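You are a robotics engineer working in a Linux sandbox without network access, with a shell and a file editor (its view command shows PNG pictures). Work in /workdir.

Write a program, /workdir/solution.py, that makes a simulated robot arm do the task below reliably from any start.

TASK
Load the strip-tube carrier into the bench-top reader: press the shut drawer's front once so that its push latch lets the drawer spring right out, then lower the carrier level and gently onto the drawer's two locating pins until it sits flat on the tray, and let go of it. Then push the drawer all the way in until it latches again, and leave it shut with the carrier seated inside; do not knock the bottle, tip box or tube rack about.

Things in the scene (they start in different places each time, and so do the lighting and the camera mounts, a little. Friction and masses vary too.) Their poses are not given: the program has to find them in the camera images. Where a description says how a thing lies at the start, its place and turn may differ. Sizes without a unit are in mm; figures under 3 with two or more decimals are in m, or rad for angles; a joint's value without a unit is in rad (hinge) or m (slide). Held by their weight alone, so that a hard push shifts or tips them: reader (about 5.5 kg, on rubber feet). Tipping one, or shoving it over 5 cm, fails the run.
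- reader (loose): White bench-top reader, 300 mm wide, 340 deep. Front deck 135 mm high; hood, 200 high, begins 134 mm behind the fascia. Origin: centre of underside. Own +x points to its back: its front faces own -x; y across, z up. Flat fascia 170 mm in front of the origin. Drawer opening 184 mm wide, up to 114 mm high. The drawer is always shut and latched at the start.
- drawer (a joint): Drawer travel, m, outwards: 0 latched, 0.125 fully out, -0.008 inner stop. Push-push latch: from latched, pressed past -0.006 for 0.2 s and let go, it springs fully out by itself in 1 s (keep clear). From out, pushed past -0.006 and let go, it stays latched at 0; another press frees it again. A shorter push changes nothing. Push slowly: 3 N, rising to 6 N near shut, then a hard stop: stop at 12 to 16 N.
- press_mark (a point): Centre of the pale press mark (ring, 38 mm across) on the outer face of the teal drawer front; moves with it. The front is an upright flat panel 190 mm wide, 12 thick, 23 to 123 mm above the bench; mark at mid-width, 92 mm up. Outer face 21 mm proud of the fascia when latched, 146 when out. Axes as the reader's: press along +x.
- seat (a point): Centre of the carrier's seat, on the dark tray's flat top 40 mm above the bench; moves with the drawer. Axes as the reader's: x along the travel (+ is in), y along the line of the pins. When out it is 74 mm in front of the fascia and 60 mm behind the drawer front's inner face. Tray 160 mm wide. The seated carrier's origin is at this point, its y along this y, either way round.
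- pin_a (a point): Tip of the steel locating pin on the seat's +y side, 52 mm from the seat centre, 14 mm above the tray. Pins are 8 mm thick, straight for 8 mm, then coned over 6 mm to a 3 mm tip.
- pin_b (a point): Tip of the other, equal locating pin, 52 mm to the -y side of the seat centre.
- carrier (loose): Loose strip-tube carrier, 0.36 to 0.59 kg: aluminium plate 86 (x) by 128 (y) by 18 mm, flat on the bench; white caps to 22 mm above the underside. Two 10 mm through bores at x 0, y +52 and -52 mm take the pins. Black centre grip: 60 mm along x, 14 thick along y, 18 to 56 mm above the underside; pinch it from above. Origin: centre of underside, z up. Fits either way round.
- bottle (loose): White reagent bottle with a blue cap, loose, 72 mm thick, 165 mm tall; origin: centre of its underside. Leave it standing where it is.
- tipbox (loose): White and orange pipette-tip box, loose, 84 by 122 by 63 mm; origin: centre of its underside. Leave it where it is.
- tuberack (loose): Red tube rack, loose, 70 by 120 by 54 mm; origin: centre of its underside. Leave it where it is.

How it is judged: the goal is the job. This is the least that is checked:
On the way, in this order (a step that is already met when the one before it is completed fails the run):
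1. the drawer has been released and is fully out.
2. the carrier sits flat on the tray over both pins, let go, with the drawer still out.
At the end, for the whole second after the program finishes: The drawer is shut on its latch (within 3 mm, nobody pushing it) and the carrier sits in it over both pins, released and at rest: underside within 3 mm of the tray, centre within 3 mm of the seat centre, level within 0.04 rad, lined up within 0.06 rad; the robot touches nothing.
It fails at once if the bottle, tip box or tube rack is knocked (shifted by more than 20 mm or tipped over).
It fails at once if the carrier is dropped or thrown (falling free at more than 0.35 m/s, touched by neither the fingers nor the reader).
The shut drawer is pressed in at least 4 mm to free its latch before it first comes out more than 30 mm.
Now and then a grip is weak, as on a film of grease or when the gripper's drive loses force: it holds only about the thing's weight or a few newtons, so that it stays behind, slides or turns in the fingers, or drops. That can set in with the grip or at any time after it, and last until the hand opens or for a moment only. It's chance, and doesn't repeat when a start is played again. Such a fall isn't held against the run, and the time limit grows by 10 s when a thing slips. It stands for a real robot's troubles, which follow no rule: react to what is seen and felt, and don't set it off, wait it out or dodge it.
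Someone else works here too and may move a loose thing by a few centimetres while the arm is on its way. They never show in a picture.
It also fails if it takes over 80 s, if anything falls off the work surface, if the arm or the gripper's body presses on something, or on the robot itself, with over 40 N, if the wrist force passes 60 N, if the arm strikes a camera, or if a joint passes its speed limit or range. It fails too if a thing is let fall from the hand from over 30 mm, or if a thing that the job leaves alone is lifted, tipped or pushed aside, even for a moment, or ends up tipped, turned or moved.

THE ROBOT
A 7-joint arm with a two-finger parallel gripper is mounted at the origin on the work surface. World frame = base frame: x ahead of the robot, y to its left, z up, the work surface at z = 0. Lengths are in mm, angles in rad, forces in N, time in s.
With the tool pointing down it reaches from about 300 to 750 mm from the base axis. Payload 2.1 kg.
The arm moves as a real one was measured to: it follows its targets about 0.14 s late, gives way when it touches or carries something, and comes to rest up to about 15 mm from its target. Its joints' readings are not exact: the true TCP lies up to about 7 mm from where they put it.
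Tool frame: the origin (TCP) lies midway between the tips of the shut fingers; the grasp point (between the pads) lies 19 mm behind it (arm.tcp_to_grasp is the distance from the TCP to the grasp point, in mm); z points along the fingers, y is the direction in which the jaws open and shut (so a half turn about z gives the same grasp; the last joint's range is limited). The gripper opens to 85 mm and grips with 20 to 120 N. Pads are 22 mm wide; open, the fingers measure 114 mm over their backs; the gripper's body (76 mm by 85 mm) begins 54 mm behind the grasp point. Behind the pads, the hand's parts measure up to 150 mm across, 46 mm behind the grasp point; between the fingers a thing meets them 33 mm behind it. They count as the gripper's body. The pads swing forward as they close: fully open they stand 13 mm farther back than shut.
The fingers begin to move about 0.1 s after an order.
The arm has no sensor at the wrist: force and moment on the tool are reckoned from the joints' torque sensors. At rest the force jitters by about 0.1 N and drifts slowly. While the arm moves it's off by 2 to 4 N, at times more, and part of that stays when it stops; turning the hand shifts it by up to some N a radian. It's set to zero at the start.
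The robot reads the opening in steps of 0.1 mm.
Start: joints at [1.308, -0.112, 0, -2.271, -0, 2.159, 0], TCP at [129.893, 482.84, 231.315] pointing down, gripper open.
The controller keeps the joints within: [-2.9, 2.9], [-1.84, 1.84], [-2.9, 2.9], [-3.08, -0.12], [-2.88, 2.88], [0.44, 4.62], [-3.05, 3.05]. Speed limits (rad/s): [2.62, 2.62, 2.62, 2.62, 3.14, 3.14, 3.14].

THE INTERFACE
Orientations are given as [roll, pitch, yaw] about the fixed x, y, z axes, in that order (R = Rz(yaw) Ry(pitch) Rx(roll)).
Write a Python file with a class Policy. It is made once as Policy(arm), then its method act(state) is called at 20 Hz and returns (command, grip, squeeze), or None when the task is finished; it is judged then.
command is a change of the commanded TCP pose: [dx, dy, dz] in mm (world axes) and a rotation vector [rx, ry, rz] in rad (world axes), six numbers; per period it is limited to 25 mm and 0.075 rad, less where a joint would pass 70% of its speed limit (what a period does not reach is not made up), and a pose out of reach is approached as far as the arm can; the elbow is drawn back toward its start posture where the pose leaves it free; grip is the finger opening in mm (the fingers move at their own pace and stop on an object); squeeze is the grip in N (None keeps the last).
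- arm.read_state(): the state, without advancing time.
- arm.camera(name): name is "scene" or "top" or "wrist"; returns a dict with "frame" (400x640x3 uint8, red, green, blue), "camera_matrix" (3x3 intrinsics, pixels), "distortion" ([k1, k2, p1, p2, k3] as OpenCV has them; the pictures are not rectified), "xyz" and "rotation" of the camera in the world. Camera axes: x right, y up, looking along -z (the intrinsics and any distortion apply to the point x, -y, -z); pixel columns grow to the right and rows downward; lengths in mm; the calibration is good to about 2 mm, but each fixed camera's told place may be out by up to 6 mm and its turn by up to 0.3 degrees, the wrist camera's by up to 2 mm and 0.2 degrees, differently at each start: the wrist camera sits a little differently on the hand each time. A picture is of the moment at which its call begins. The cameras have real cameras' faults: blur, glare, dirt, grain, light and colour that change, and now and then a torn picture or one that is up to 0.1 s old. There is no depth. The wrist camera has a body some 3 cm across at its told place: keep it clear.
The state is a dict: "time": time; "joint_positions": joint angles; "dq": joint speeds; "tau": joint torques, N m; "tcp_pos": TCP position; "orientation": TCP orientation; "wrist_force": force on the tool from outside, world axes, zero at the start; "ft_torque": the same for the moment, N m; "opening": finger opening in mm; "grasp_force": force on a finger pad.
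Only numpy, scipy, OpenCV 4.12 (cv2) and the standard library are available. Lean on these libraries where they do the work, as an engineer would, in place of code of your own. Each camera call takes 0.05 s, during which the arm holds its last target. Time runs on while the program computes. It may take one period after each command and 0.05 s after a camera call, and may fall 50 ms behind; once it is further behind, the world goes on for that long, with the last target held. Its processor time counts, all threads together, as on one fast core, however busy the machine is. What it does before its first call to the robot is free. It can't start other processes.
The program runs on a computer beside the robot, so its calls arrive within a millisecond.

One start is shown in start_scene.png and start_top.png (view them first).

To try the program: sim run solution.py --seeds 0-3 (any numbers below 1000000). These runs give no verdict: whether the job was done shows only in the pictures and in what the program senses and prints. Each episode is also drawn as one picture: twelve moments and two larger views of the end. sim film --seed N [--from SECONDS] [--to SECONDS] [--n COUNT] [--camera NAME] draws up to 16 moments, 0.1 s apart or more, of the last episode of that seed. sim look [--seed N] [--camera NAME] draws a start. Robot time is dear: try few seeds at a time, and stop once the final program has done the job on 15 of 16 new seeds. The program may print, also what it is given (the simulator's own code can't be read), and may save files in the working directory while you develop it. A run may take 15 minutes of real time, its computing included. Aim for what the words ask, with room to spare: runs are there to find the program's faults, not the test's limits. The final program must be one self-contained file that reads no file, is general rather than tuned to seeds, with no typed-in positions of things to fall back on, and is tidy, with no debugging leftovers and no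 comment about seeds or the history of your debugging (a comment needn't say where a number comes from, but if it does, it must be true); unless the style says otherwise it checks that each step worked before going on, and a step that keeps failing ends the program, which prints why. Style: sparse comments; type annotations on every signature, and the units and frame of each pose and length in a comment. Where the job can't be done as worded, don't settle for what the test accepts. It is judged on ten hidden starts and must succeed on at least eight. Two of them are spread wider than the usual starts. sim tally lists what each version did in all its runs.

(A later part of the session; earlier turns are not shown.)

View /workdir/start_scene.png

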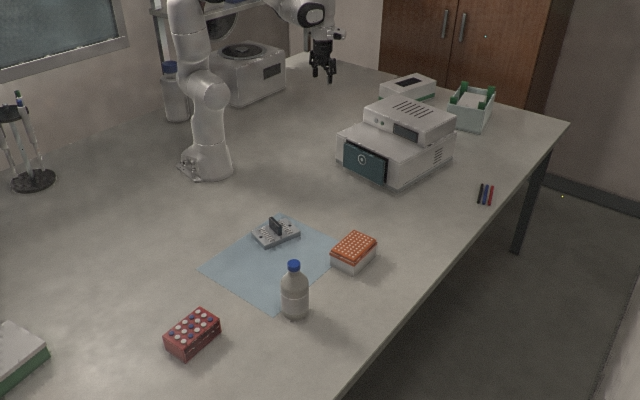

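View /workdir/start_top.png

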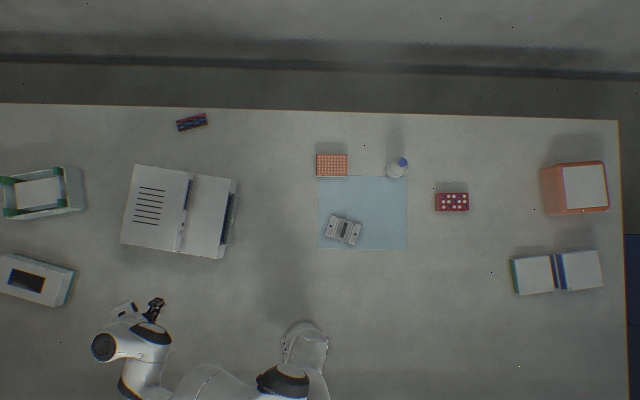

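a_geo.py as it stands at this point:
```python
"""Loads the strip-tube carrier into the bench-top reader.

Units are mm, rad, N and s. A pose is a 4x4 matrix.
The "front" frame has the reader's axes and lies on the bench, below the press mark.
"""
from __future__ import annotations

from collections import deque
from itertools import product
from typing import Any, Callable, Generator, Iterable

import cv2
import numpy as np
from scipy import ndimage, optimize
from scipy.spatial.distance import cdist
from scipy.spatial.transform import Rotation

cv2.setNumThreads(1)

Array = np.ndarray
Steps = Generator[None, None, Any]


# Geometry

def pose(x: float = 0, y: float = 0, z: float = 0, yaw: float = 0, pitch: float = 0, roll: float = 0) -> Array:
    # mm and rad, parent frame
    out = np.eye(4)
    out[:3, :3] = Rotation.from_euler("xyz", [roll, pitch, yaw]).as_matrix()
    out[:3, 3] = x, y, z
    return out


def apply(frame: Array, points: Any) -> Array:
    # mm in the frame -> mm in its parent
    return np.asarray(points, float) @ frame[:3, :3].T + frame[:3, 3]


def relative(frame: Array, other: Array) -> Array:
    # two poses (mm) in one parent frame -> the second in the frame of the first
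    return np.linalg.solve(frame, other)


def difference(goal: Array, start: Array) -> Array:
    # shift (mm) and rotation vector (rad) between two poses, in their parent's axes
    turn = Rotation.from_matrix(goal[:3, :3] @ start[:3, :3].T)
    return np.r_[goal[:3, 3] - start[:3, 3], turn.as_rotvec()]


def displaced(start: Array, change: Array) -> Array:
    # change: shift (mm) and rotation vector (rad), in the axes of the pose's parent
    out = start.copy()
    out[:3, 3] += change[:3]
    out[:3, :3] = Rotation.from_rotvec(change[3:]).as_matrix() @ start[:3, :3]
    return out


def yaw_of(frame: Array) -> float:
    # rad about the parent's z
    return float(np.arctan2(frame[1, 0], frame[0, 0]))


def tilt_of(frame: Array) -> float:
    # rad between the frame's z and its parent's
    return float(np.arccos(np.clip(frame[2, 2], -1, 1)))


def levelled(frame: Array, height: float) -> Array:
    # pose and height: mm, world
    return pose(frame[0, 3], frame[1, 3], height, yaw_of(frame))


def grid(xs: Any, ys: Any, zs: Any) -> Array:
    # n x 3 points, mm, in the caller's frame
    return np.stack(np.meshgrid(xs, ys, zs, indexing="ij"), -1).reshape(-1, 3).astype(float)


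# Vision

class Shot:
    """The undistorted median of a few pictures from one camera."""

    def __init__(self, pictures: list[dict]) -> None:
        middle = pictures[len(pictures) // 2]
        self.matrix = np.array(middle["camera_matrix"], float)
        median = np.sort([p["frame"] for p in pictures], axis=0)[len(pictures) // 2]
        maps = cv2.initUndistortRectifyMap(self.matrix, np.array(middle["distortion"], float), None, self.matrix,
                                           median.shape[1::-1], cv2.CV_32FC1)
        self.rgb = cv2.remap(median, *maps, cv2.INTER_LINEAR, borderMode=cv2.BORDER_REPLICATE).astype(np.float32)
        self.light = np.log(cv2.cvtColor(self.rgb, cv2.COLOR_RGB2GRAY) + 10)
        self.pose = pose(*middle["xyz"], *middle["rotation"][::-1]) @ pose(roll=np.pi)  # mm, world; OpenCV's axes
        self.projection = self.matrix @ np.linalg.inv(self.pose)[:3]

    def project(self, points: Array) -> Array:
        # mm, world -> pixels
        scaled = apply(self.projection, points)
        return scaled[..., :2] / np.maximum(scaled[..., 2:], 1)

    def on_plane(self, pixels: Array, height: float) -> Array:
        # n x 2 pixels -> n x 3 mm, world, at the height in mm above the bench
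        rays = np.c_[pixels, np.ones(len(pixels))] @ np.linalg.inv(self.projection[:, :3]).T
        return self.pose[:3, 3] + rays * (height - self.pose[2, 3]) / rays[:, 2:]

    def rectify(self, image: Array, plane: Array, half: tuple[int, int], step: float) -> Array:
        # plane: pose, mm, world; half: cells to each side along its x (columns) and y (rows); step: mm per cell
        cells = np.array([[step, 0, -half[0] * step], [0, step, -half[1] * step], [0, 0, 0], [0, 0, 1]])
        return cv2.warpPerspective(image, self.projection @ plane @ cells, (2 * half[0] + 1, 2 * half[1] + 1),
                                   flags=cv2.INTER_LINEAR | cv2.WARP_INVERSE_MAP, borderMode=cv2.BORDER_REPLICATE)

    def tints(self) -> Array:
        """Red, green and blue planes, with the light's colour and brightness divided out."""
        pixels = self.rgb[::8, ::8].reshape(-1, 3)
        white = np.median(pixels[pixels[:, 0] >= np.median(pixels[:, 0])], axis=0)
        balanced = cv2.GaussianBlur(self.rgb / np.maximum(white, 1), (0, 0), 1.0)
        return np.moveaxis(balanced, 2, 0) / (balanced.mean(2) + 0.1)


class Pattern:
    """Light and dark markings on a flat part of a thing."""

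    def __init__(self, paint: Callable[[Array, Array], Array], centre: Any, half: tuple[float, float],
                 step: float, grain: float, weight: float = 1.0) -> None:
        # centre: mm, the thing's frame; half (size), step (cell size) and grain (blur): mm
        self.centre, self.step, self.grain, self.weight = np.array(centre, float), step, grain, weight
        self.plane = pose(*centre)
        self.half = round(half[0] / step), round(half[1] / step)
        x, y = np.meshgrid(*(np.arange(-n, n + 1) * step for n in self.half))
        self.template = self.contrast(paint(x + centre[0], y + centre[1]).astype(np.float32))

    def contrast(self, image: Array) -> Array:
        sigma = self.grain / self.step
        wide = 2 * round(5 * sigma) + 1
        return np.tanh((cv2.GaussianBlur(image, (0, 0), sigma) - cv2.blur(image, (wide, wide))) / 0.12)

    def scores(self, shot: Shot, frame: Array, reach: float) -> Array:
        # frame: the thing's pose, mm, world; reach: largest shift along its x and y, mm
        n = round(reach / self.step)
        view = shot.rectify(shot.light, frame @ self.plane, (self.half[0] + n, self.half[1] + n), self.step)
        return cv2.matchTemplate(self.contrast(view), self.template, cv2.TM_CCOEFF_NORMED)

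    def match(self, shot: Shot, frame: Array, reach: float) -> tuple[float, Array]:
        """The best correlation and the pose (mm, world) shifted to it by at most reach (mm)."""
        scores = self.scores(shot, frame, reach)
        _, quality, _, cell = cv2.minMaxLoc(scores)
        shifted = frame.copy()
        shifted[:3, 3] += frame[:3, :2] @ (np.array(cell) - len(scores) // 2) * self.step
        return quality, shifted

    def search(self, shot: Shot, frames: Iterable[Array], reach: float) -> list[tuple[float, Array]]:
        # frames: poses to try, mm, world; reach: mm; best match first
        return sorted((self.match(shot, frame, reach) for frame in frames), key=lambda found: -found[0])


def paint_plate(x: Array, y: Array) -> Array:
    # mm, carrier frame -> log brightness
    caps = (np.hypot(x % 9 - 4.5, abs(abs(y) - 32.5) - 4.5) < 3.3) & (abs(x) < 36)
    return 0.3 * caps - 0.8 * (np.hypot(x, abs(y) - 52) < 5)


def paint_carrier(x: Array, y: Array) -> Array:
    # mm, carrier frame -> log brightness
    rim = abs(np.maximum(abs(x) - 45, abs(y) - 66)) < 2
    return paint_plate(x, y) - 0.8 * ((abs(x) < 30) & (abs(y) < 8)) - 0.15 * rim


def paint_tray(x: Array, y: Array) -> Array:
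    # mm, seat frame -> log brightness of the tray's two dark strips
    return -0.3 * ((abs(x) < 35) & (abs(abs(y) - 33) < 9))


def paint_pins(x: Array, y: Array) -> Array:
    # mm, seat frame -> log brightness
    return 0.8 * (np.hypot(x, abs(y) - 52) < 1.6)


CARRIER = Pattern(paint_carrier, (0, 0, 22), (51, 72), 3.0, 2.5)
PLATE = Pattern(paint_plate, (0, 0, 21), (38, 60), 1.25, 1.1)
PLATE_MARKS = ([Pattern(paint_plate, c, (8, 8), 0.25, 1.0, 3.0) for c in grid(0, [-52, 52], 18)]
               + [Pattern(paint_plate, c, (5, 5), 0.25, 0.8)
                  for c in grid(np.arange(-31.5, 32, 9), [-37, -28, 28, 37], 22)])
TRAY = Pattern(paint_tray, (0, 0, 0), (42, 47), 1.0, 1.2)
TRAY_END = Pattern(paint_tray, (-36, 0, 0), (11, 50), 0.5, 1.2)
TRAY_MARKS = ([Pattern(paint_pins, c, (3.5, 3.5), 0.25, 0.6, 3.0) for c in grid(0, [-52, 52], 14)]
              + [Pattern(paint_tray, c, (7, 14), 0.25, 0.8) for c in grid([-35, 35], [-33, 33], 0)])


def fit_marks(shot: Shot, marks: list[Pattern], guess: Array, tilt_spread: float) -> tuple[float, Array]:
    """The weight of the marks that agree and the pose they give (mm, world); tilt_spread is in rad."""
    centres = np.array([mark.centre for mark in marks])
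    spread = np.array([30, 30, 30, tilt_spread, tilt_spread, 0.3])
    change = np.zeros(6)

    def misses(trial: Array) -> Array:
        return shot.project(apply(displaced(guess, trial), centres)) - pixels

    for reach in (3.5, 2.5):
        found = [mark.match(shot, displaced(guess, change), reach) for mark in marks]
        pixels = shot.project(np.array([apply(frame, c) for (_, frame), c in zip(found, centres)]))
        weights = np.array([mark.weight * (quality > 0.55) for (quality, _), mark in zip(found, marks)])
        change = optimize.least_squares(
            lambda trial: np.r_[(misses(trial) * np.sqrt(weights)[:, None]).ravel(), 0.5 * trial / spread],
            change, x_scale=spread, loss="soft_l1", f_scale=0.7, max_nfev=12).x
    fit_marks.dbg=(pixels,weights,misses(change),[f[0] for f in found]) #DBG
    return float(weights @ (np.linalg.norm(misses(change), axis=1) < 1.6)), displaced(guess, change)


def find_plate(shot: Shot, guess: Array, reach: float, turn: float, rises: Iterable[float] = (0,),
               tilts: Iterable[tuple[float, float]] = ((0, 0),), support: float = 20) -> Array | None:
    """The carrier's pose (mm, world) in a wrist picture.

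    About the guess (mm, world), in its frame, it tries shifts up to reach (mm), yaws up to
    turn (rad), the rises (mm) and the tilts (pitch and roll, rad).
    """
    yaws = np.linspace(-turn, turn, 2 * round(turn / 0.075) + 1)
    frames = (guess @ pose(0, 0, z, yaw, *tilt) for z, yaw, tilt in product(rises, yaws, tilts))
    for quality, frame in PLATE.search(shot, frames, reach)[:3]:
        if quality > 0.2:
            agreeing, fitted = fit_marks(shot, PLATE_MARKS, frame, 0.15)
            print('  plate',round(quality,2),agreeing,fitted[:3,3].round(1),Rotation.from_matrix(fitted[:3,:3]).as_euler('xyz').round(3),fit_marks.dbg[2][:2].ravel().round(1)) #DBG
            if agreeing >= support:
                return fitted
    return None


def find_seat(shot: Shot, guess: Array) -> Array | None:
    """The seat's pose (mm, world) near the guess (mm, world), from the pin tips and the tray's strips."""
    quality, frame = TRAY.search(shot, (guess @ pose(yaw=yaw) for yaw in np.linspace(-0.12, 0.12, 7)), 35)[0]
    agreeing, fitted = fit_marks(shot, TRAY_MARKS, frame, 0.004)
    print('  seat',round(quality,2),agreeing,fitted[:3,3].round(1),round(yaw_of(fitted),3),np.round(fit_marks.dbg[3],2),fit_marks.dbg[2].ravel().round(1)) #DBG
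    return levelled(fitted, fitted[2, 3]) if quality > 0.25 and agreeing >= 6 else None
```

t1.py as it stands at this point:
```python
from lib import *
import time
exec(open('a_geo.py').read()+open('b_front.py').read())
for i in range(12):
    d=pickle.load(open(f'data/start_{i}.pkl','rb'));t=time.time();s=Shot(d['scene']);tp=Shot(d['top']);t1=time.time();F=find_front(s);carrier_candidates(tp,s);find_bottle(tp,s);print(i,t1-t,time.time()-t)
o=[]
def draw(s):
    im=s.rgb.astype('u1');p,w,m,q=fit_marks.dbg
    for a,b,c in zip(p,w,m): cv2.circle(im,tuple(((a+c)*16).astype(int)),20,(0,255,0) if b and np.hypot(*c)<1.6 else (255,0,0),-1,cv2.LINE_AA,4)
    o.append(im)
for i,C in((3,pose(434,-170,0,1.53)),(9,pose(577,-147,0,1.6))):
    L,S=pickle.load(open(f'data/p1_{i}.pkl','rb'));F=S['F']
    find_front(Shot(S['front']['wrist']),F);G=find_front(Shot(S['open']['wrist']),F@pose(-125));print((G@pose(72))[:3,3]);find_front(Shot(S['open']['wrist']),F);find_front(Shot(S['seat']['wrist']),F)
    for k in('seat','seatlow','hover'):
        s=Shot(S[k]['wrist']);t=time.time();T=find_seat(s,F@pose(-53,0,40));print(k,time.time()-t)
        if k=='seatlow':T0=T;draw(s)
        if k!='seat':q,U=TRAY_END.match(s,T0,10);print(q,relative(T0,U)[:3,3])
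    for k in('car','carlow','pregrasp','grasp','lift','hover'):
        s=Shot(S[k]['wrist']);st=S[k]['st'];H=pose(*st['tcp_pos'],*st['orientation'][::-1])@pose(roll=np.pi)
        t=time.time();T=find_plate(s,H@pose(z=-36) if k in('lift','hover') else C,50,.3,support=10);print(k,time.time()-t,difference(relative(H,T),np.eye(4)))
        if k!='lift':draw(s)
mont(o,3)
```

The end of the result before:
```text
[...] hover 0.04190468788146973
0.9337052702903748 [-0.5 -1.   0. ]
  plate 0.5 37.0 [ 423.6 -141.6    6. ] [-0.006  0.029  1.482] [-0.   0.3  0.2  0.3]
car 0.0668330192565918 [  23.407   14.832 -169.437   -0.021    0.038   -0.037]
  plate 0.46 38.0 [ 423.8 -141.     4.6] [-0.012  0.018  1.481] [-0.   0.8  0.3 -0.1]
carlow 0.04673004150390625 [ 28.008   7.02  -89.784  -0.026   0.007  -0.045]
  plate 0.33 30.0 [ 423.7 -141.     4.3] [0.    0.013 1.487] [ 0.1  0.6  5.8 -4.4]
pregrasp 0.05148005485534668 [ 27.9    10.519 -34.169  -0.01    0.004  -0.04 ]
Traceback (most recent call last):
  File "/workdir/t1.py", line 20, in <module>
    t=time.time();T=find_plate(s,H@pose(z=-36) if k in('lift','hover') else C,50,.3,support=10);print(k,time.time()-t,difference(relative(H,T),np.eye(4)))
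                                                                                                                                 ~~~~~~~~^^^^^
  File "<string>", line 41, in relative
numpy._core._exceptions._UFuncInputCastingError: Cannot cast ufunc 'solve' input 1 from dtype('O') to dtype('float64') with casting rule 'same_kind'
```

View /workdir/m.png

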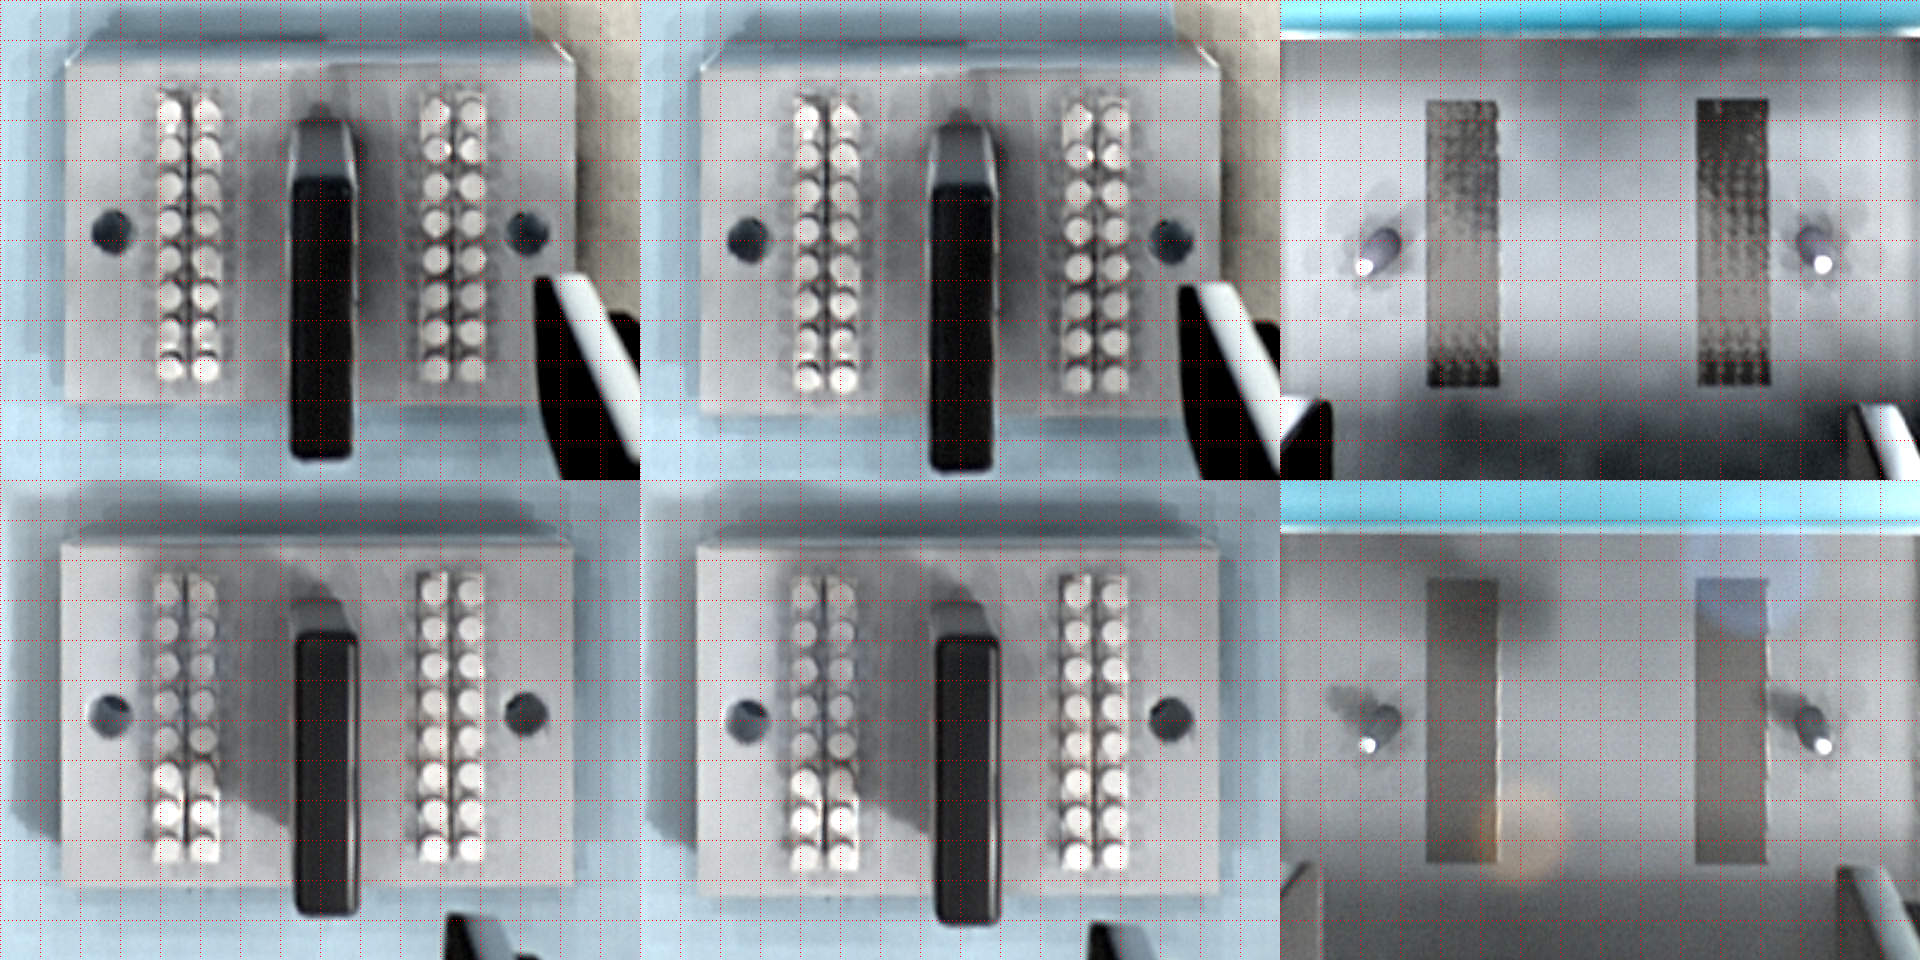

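```bash
cd /workdir; python3 - <<'E'
s=open('a_geo.py').read()
s=s.replace("PLATE_MARKS = (","HELD_PLATE = Pattern(paint_plate, (-16, 0, 21), (23, 60), 1.25, 1.1)  # the half that the fingers leave in sight\nPLATE_MARKS = (")
s=s.replace("support: float = 20)","held: bool = False)").replace("in PLATE.search(","in (HELD_PLATE if held else PLATE).search(").replace("agreeing >= support","agreeing >= (13 if held else 22)").replace("quality > 0.2:","quality > 0.14:")
open('a_geo.py','w').write(s)
s=open('t1.py').read().replace("support=10","held=k in('grasp','lift','hover')").replace("range(12)","range(0)").replace("difference(relative(H,T),np.eye(4))","T is not None and difference(relative(H,T),np.eye(4))")
open('t1.py','w').write(s)
E
python3 t1.py
```

View /workdir/m.png

```text
  front [575.02 147.15   1.63] 0.86
  front [581.55  17.03   1.62] 1.42
[577.977  88.944   0.   ]
  front [596.85 109.54   1.59] 0.58
  front [580.29 154.25   1.56] 0.51
  seat 0.83 10.0 [578.4  85.1  45.2] 1.624 [0.93 0.91 0.95 0.92 0.95 0.88] [-0.4  0.2 -0.2  0.2  0.3 -0.3  0.5  0.1  0.7 -0.5  0.5 -0.8]
seat 0.03520464897155762
  seat 0.75 10.0 [578.5  85.3  44.4] 1.624 [0.92 0.93 0.94 0.94 0.91 0.91] [-0.3  0.3  0.   0.   0.7 -0.1  0.1  0.   0.4 -0.5 -0.5 -0.4]
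seatlow 0.03404092788696289
0.8247925043106079 [ 0.  -0.5  0. ]
  seat 0.86 10.0 [578.9  85.1  45.7] 1.625 [0.86 0.83 0.96 0.83 0.93 0.95] [-0.3  0.1 -0.4  0.   0.4  0.1  0.8 -0.3  0.4 -0.3  0.4  0. ]
hover 0.02673506736755371
0.9337052702903748 [-0.5 -1.   0. ]
  plate 0.5 37.0 [ 423.6 -141.6    6. ] [-0.006  0.029  1.482] [-0.   0.3  0.2  0.3]
car 0.05775117874145508 [  23.407   14.832 -169.437   -0.021    0.038   -0.037]
  plate 0.46 38.0 [ 423.8 -141.     4.6] [-0.012  0.018  1.481] [-0.   0.8  0.3 -0.1]
carlow 0.059661149978637695 [ 28.008   7.02  -89.784  -0.026   0.007  -0.045]
  plate 0.33 30.0 [ 423.7 -141.     4.3] [0.    0.013 1.487] [ 0.1  0.6  5.8 -4.4]
pregrasp 0.06340527534484863 [ 27.9    10.519 -34.169  -0.01    0.004  -0.04 ]
  plate 0.3 16.0 [ 434.8 -141.4    3.8] [-0.011  0.031  1.588] [ 0.3  1.9  0.2 -0.6]
grasp 0.061918020248413086 [ 28.145   0.264 -34.736  -0.019   0.026   0.063]
  plate 0.34 19.0 [ 434.3 -137.3  145.8] [-0.001  0.039  1.587] [ 0.2  0.1  0.6 -1.1]
lift 0.05994772911071777 [ 27.013   0.443 -34.972  -0.008   0.052   0.061]
  plate 0.29 20.0 [564.4 157.6 140.9] [0.003 0.048 1.683] [ 0.2  0.   0.6 -0.7]
hover 0.05770277976989746 [ 26.831   0.409 -35.144  -0.009   0.059   0.058]
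  front [515.11 147.08   1.73] 1.18
  front [533.23  22.47   1.72] 1.46
[522.615  93.679   0.   ]
  front [513.71 158.77   1.77] 0.32
  front [498.45 166.85   1.66] 0.35
  seat 0.88 10.0 [523.5  90.2  44.4] 1.72 [0.94 0.92 0.98 0.99 0.94 0.97] [-1.   0.1 -0.3 -0.   0.6 -0.   0.7  0.3  0.9 -0.2  0.7 -0.3]
seat 0.02837681770324707
  seat 0.83 10.0 [523.6  90.6  43.5] 1.721 [0.93 0.92 0.93 0.97 0.94 0.96] [-1.1  0.2 -0.6  0.1  1.  -0.2  1.   0.   1.  -0.5  1.1 -0.3]
seatlow 0.027225017547607422
0.7153351306915283 [ 0.5 -0.5  0. ]
  seat 0.52 6.0 [530.   63.3  20.7] 1.71 [0.56 0.73 0.5  0.53 0.47 0.42] [-0.   0.   0.   0.   3.9 -0.4  2.6  1.1  1.5 -4.1 -4.1 -4.1]
hover 0.030640840530395508
0.9554769992828369 [-1.  -0.5  0. ]
  plate 0.52 38.0 [ 547.8 -158.4    7.5] [0.014 0.036 1.65 ] [-0.3  0.2  1.1  0.3]
car 0.06249642372131348 [  -9.073   26.525 -169.809    0.015    0.02     0.05 ]
  plate 0.45 38.0 [ 548.4 -157.9    6.4] [0.007 0.026 1.651] [-0.9  0.4  1.3  0.4]
carlow 0.04858756065368652 [ -8.787  25.939 -85.999  -0.009   0.012   0.052]
  plate 0.34 32.0 [ 548.5 -157.5    5.4] [0.013 0.02  1.653] [-0.9  0.6  1.5  1. ]
pregrasp 0.04957103729248047 [-10.747  27.577 -34.866   0.001   0.011   0.053]
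  plate 0.4 31.0 [ 576.3 -158.4    6.1] [0.005 0.032 1.583] [-0.6  1.   1.5  1.2]
grasp 0.06055712699890137 [-12.148   0.285 -33.915  -0.003   0.028  -0.013]
  plate 0.55 31.0 [ 576.2 -153.9  144.9] [0.011 0.012 1.585] [-0.5  0.6  1.6  0.5]
lift 0.04607510566711426 [-11.958   0.47  -34.075   0.004   0.023  -0.013]
  plate 0.54 32.0 [520.2 123.3 140.6] [0.032 0.003 1.718] [-0.7  0.5  1.5  1.2]
hover 0.04657149314880371 [-12.038   0.419 -33.979   0.003   0.022  -0.013]
```

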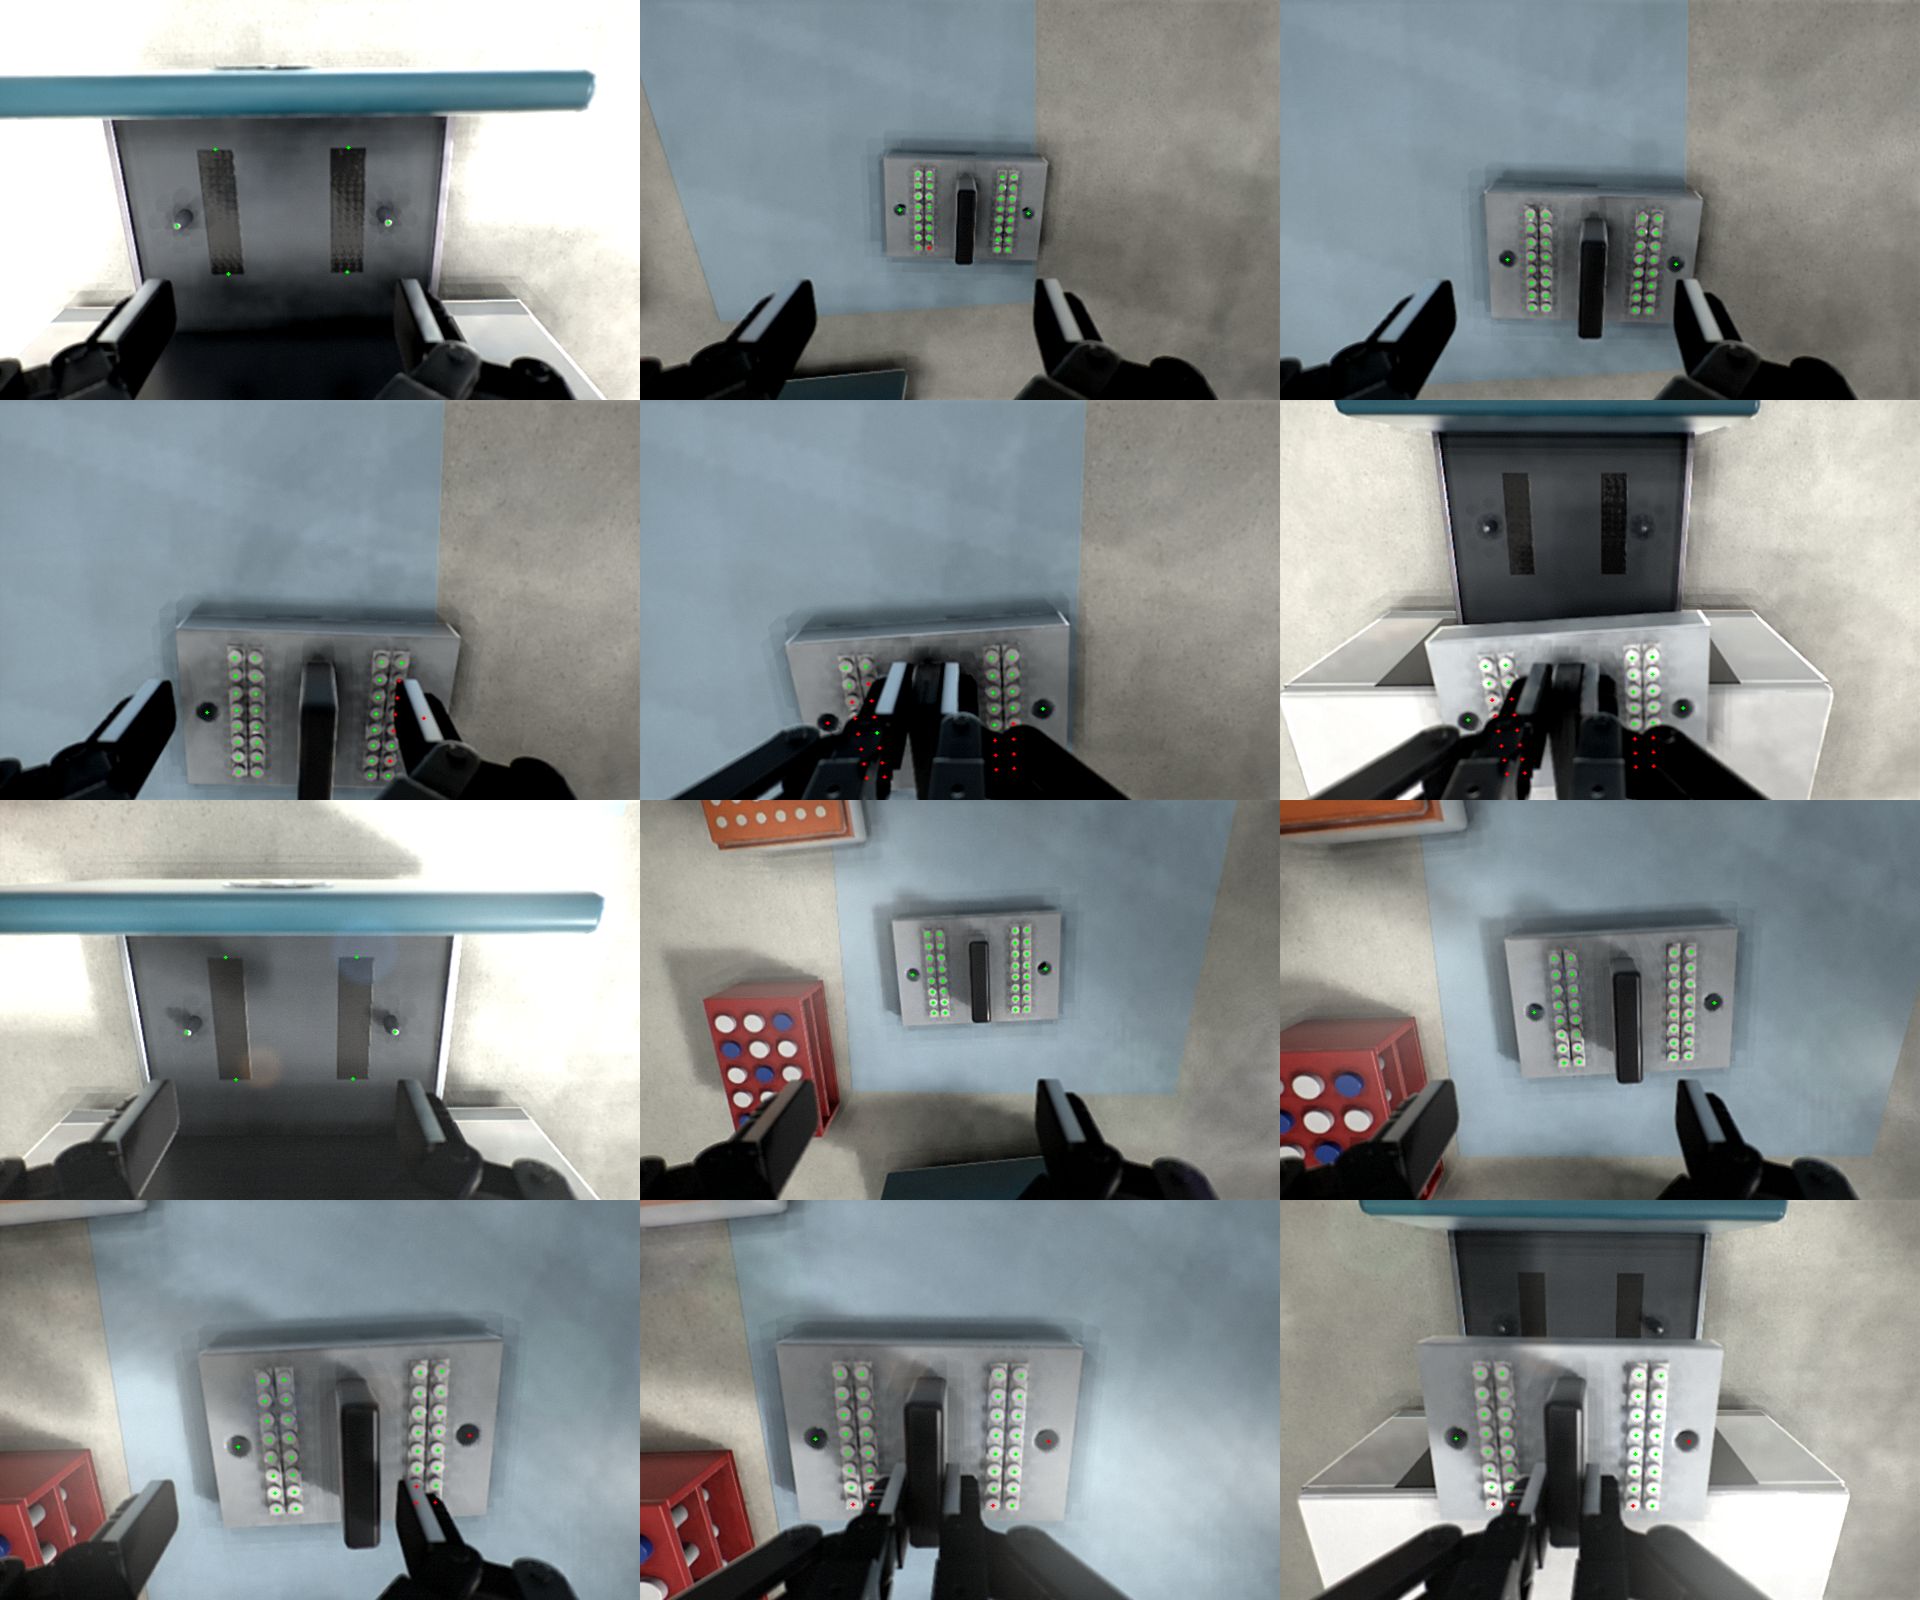

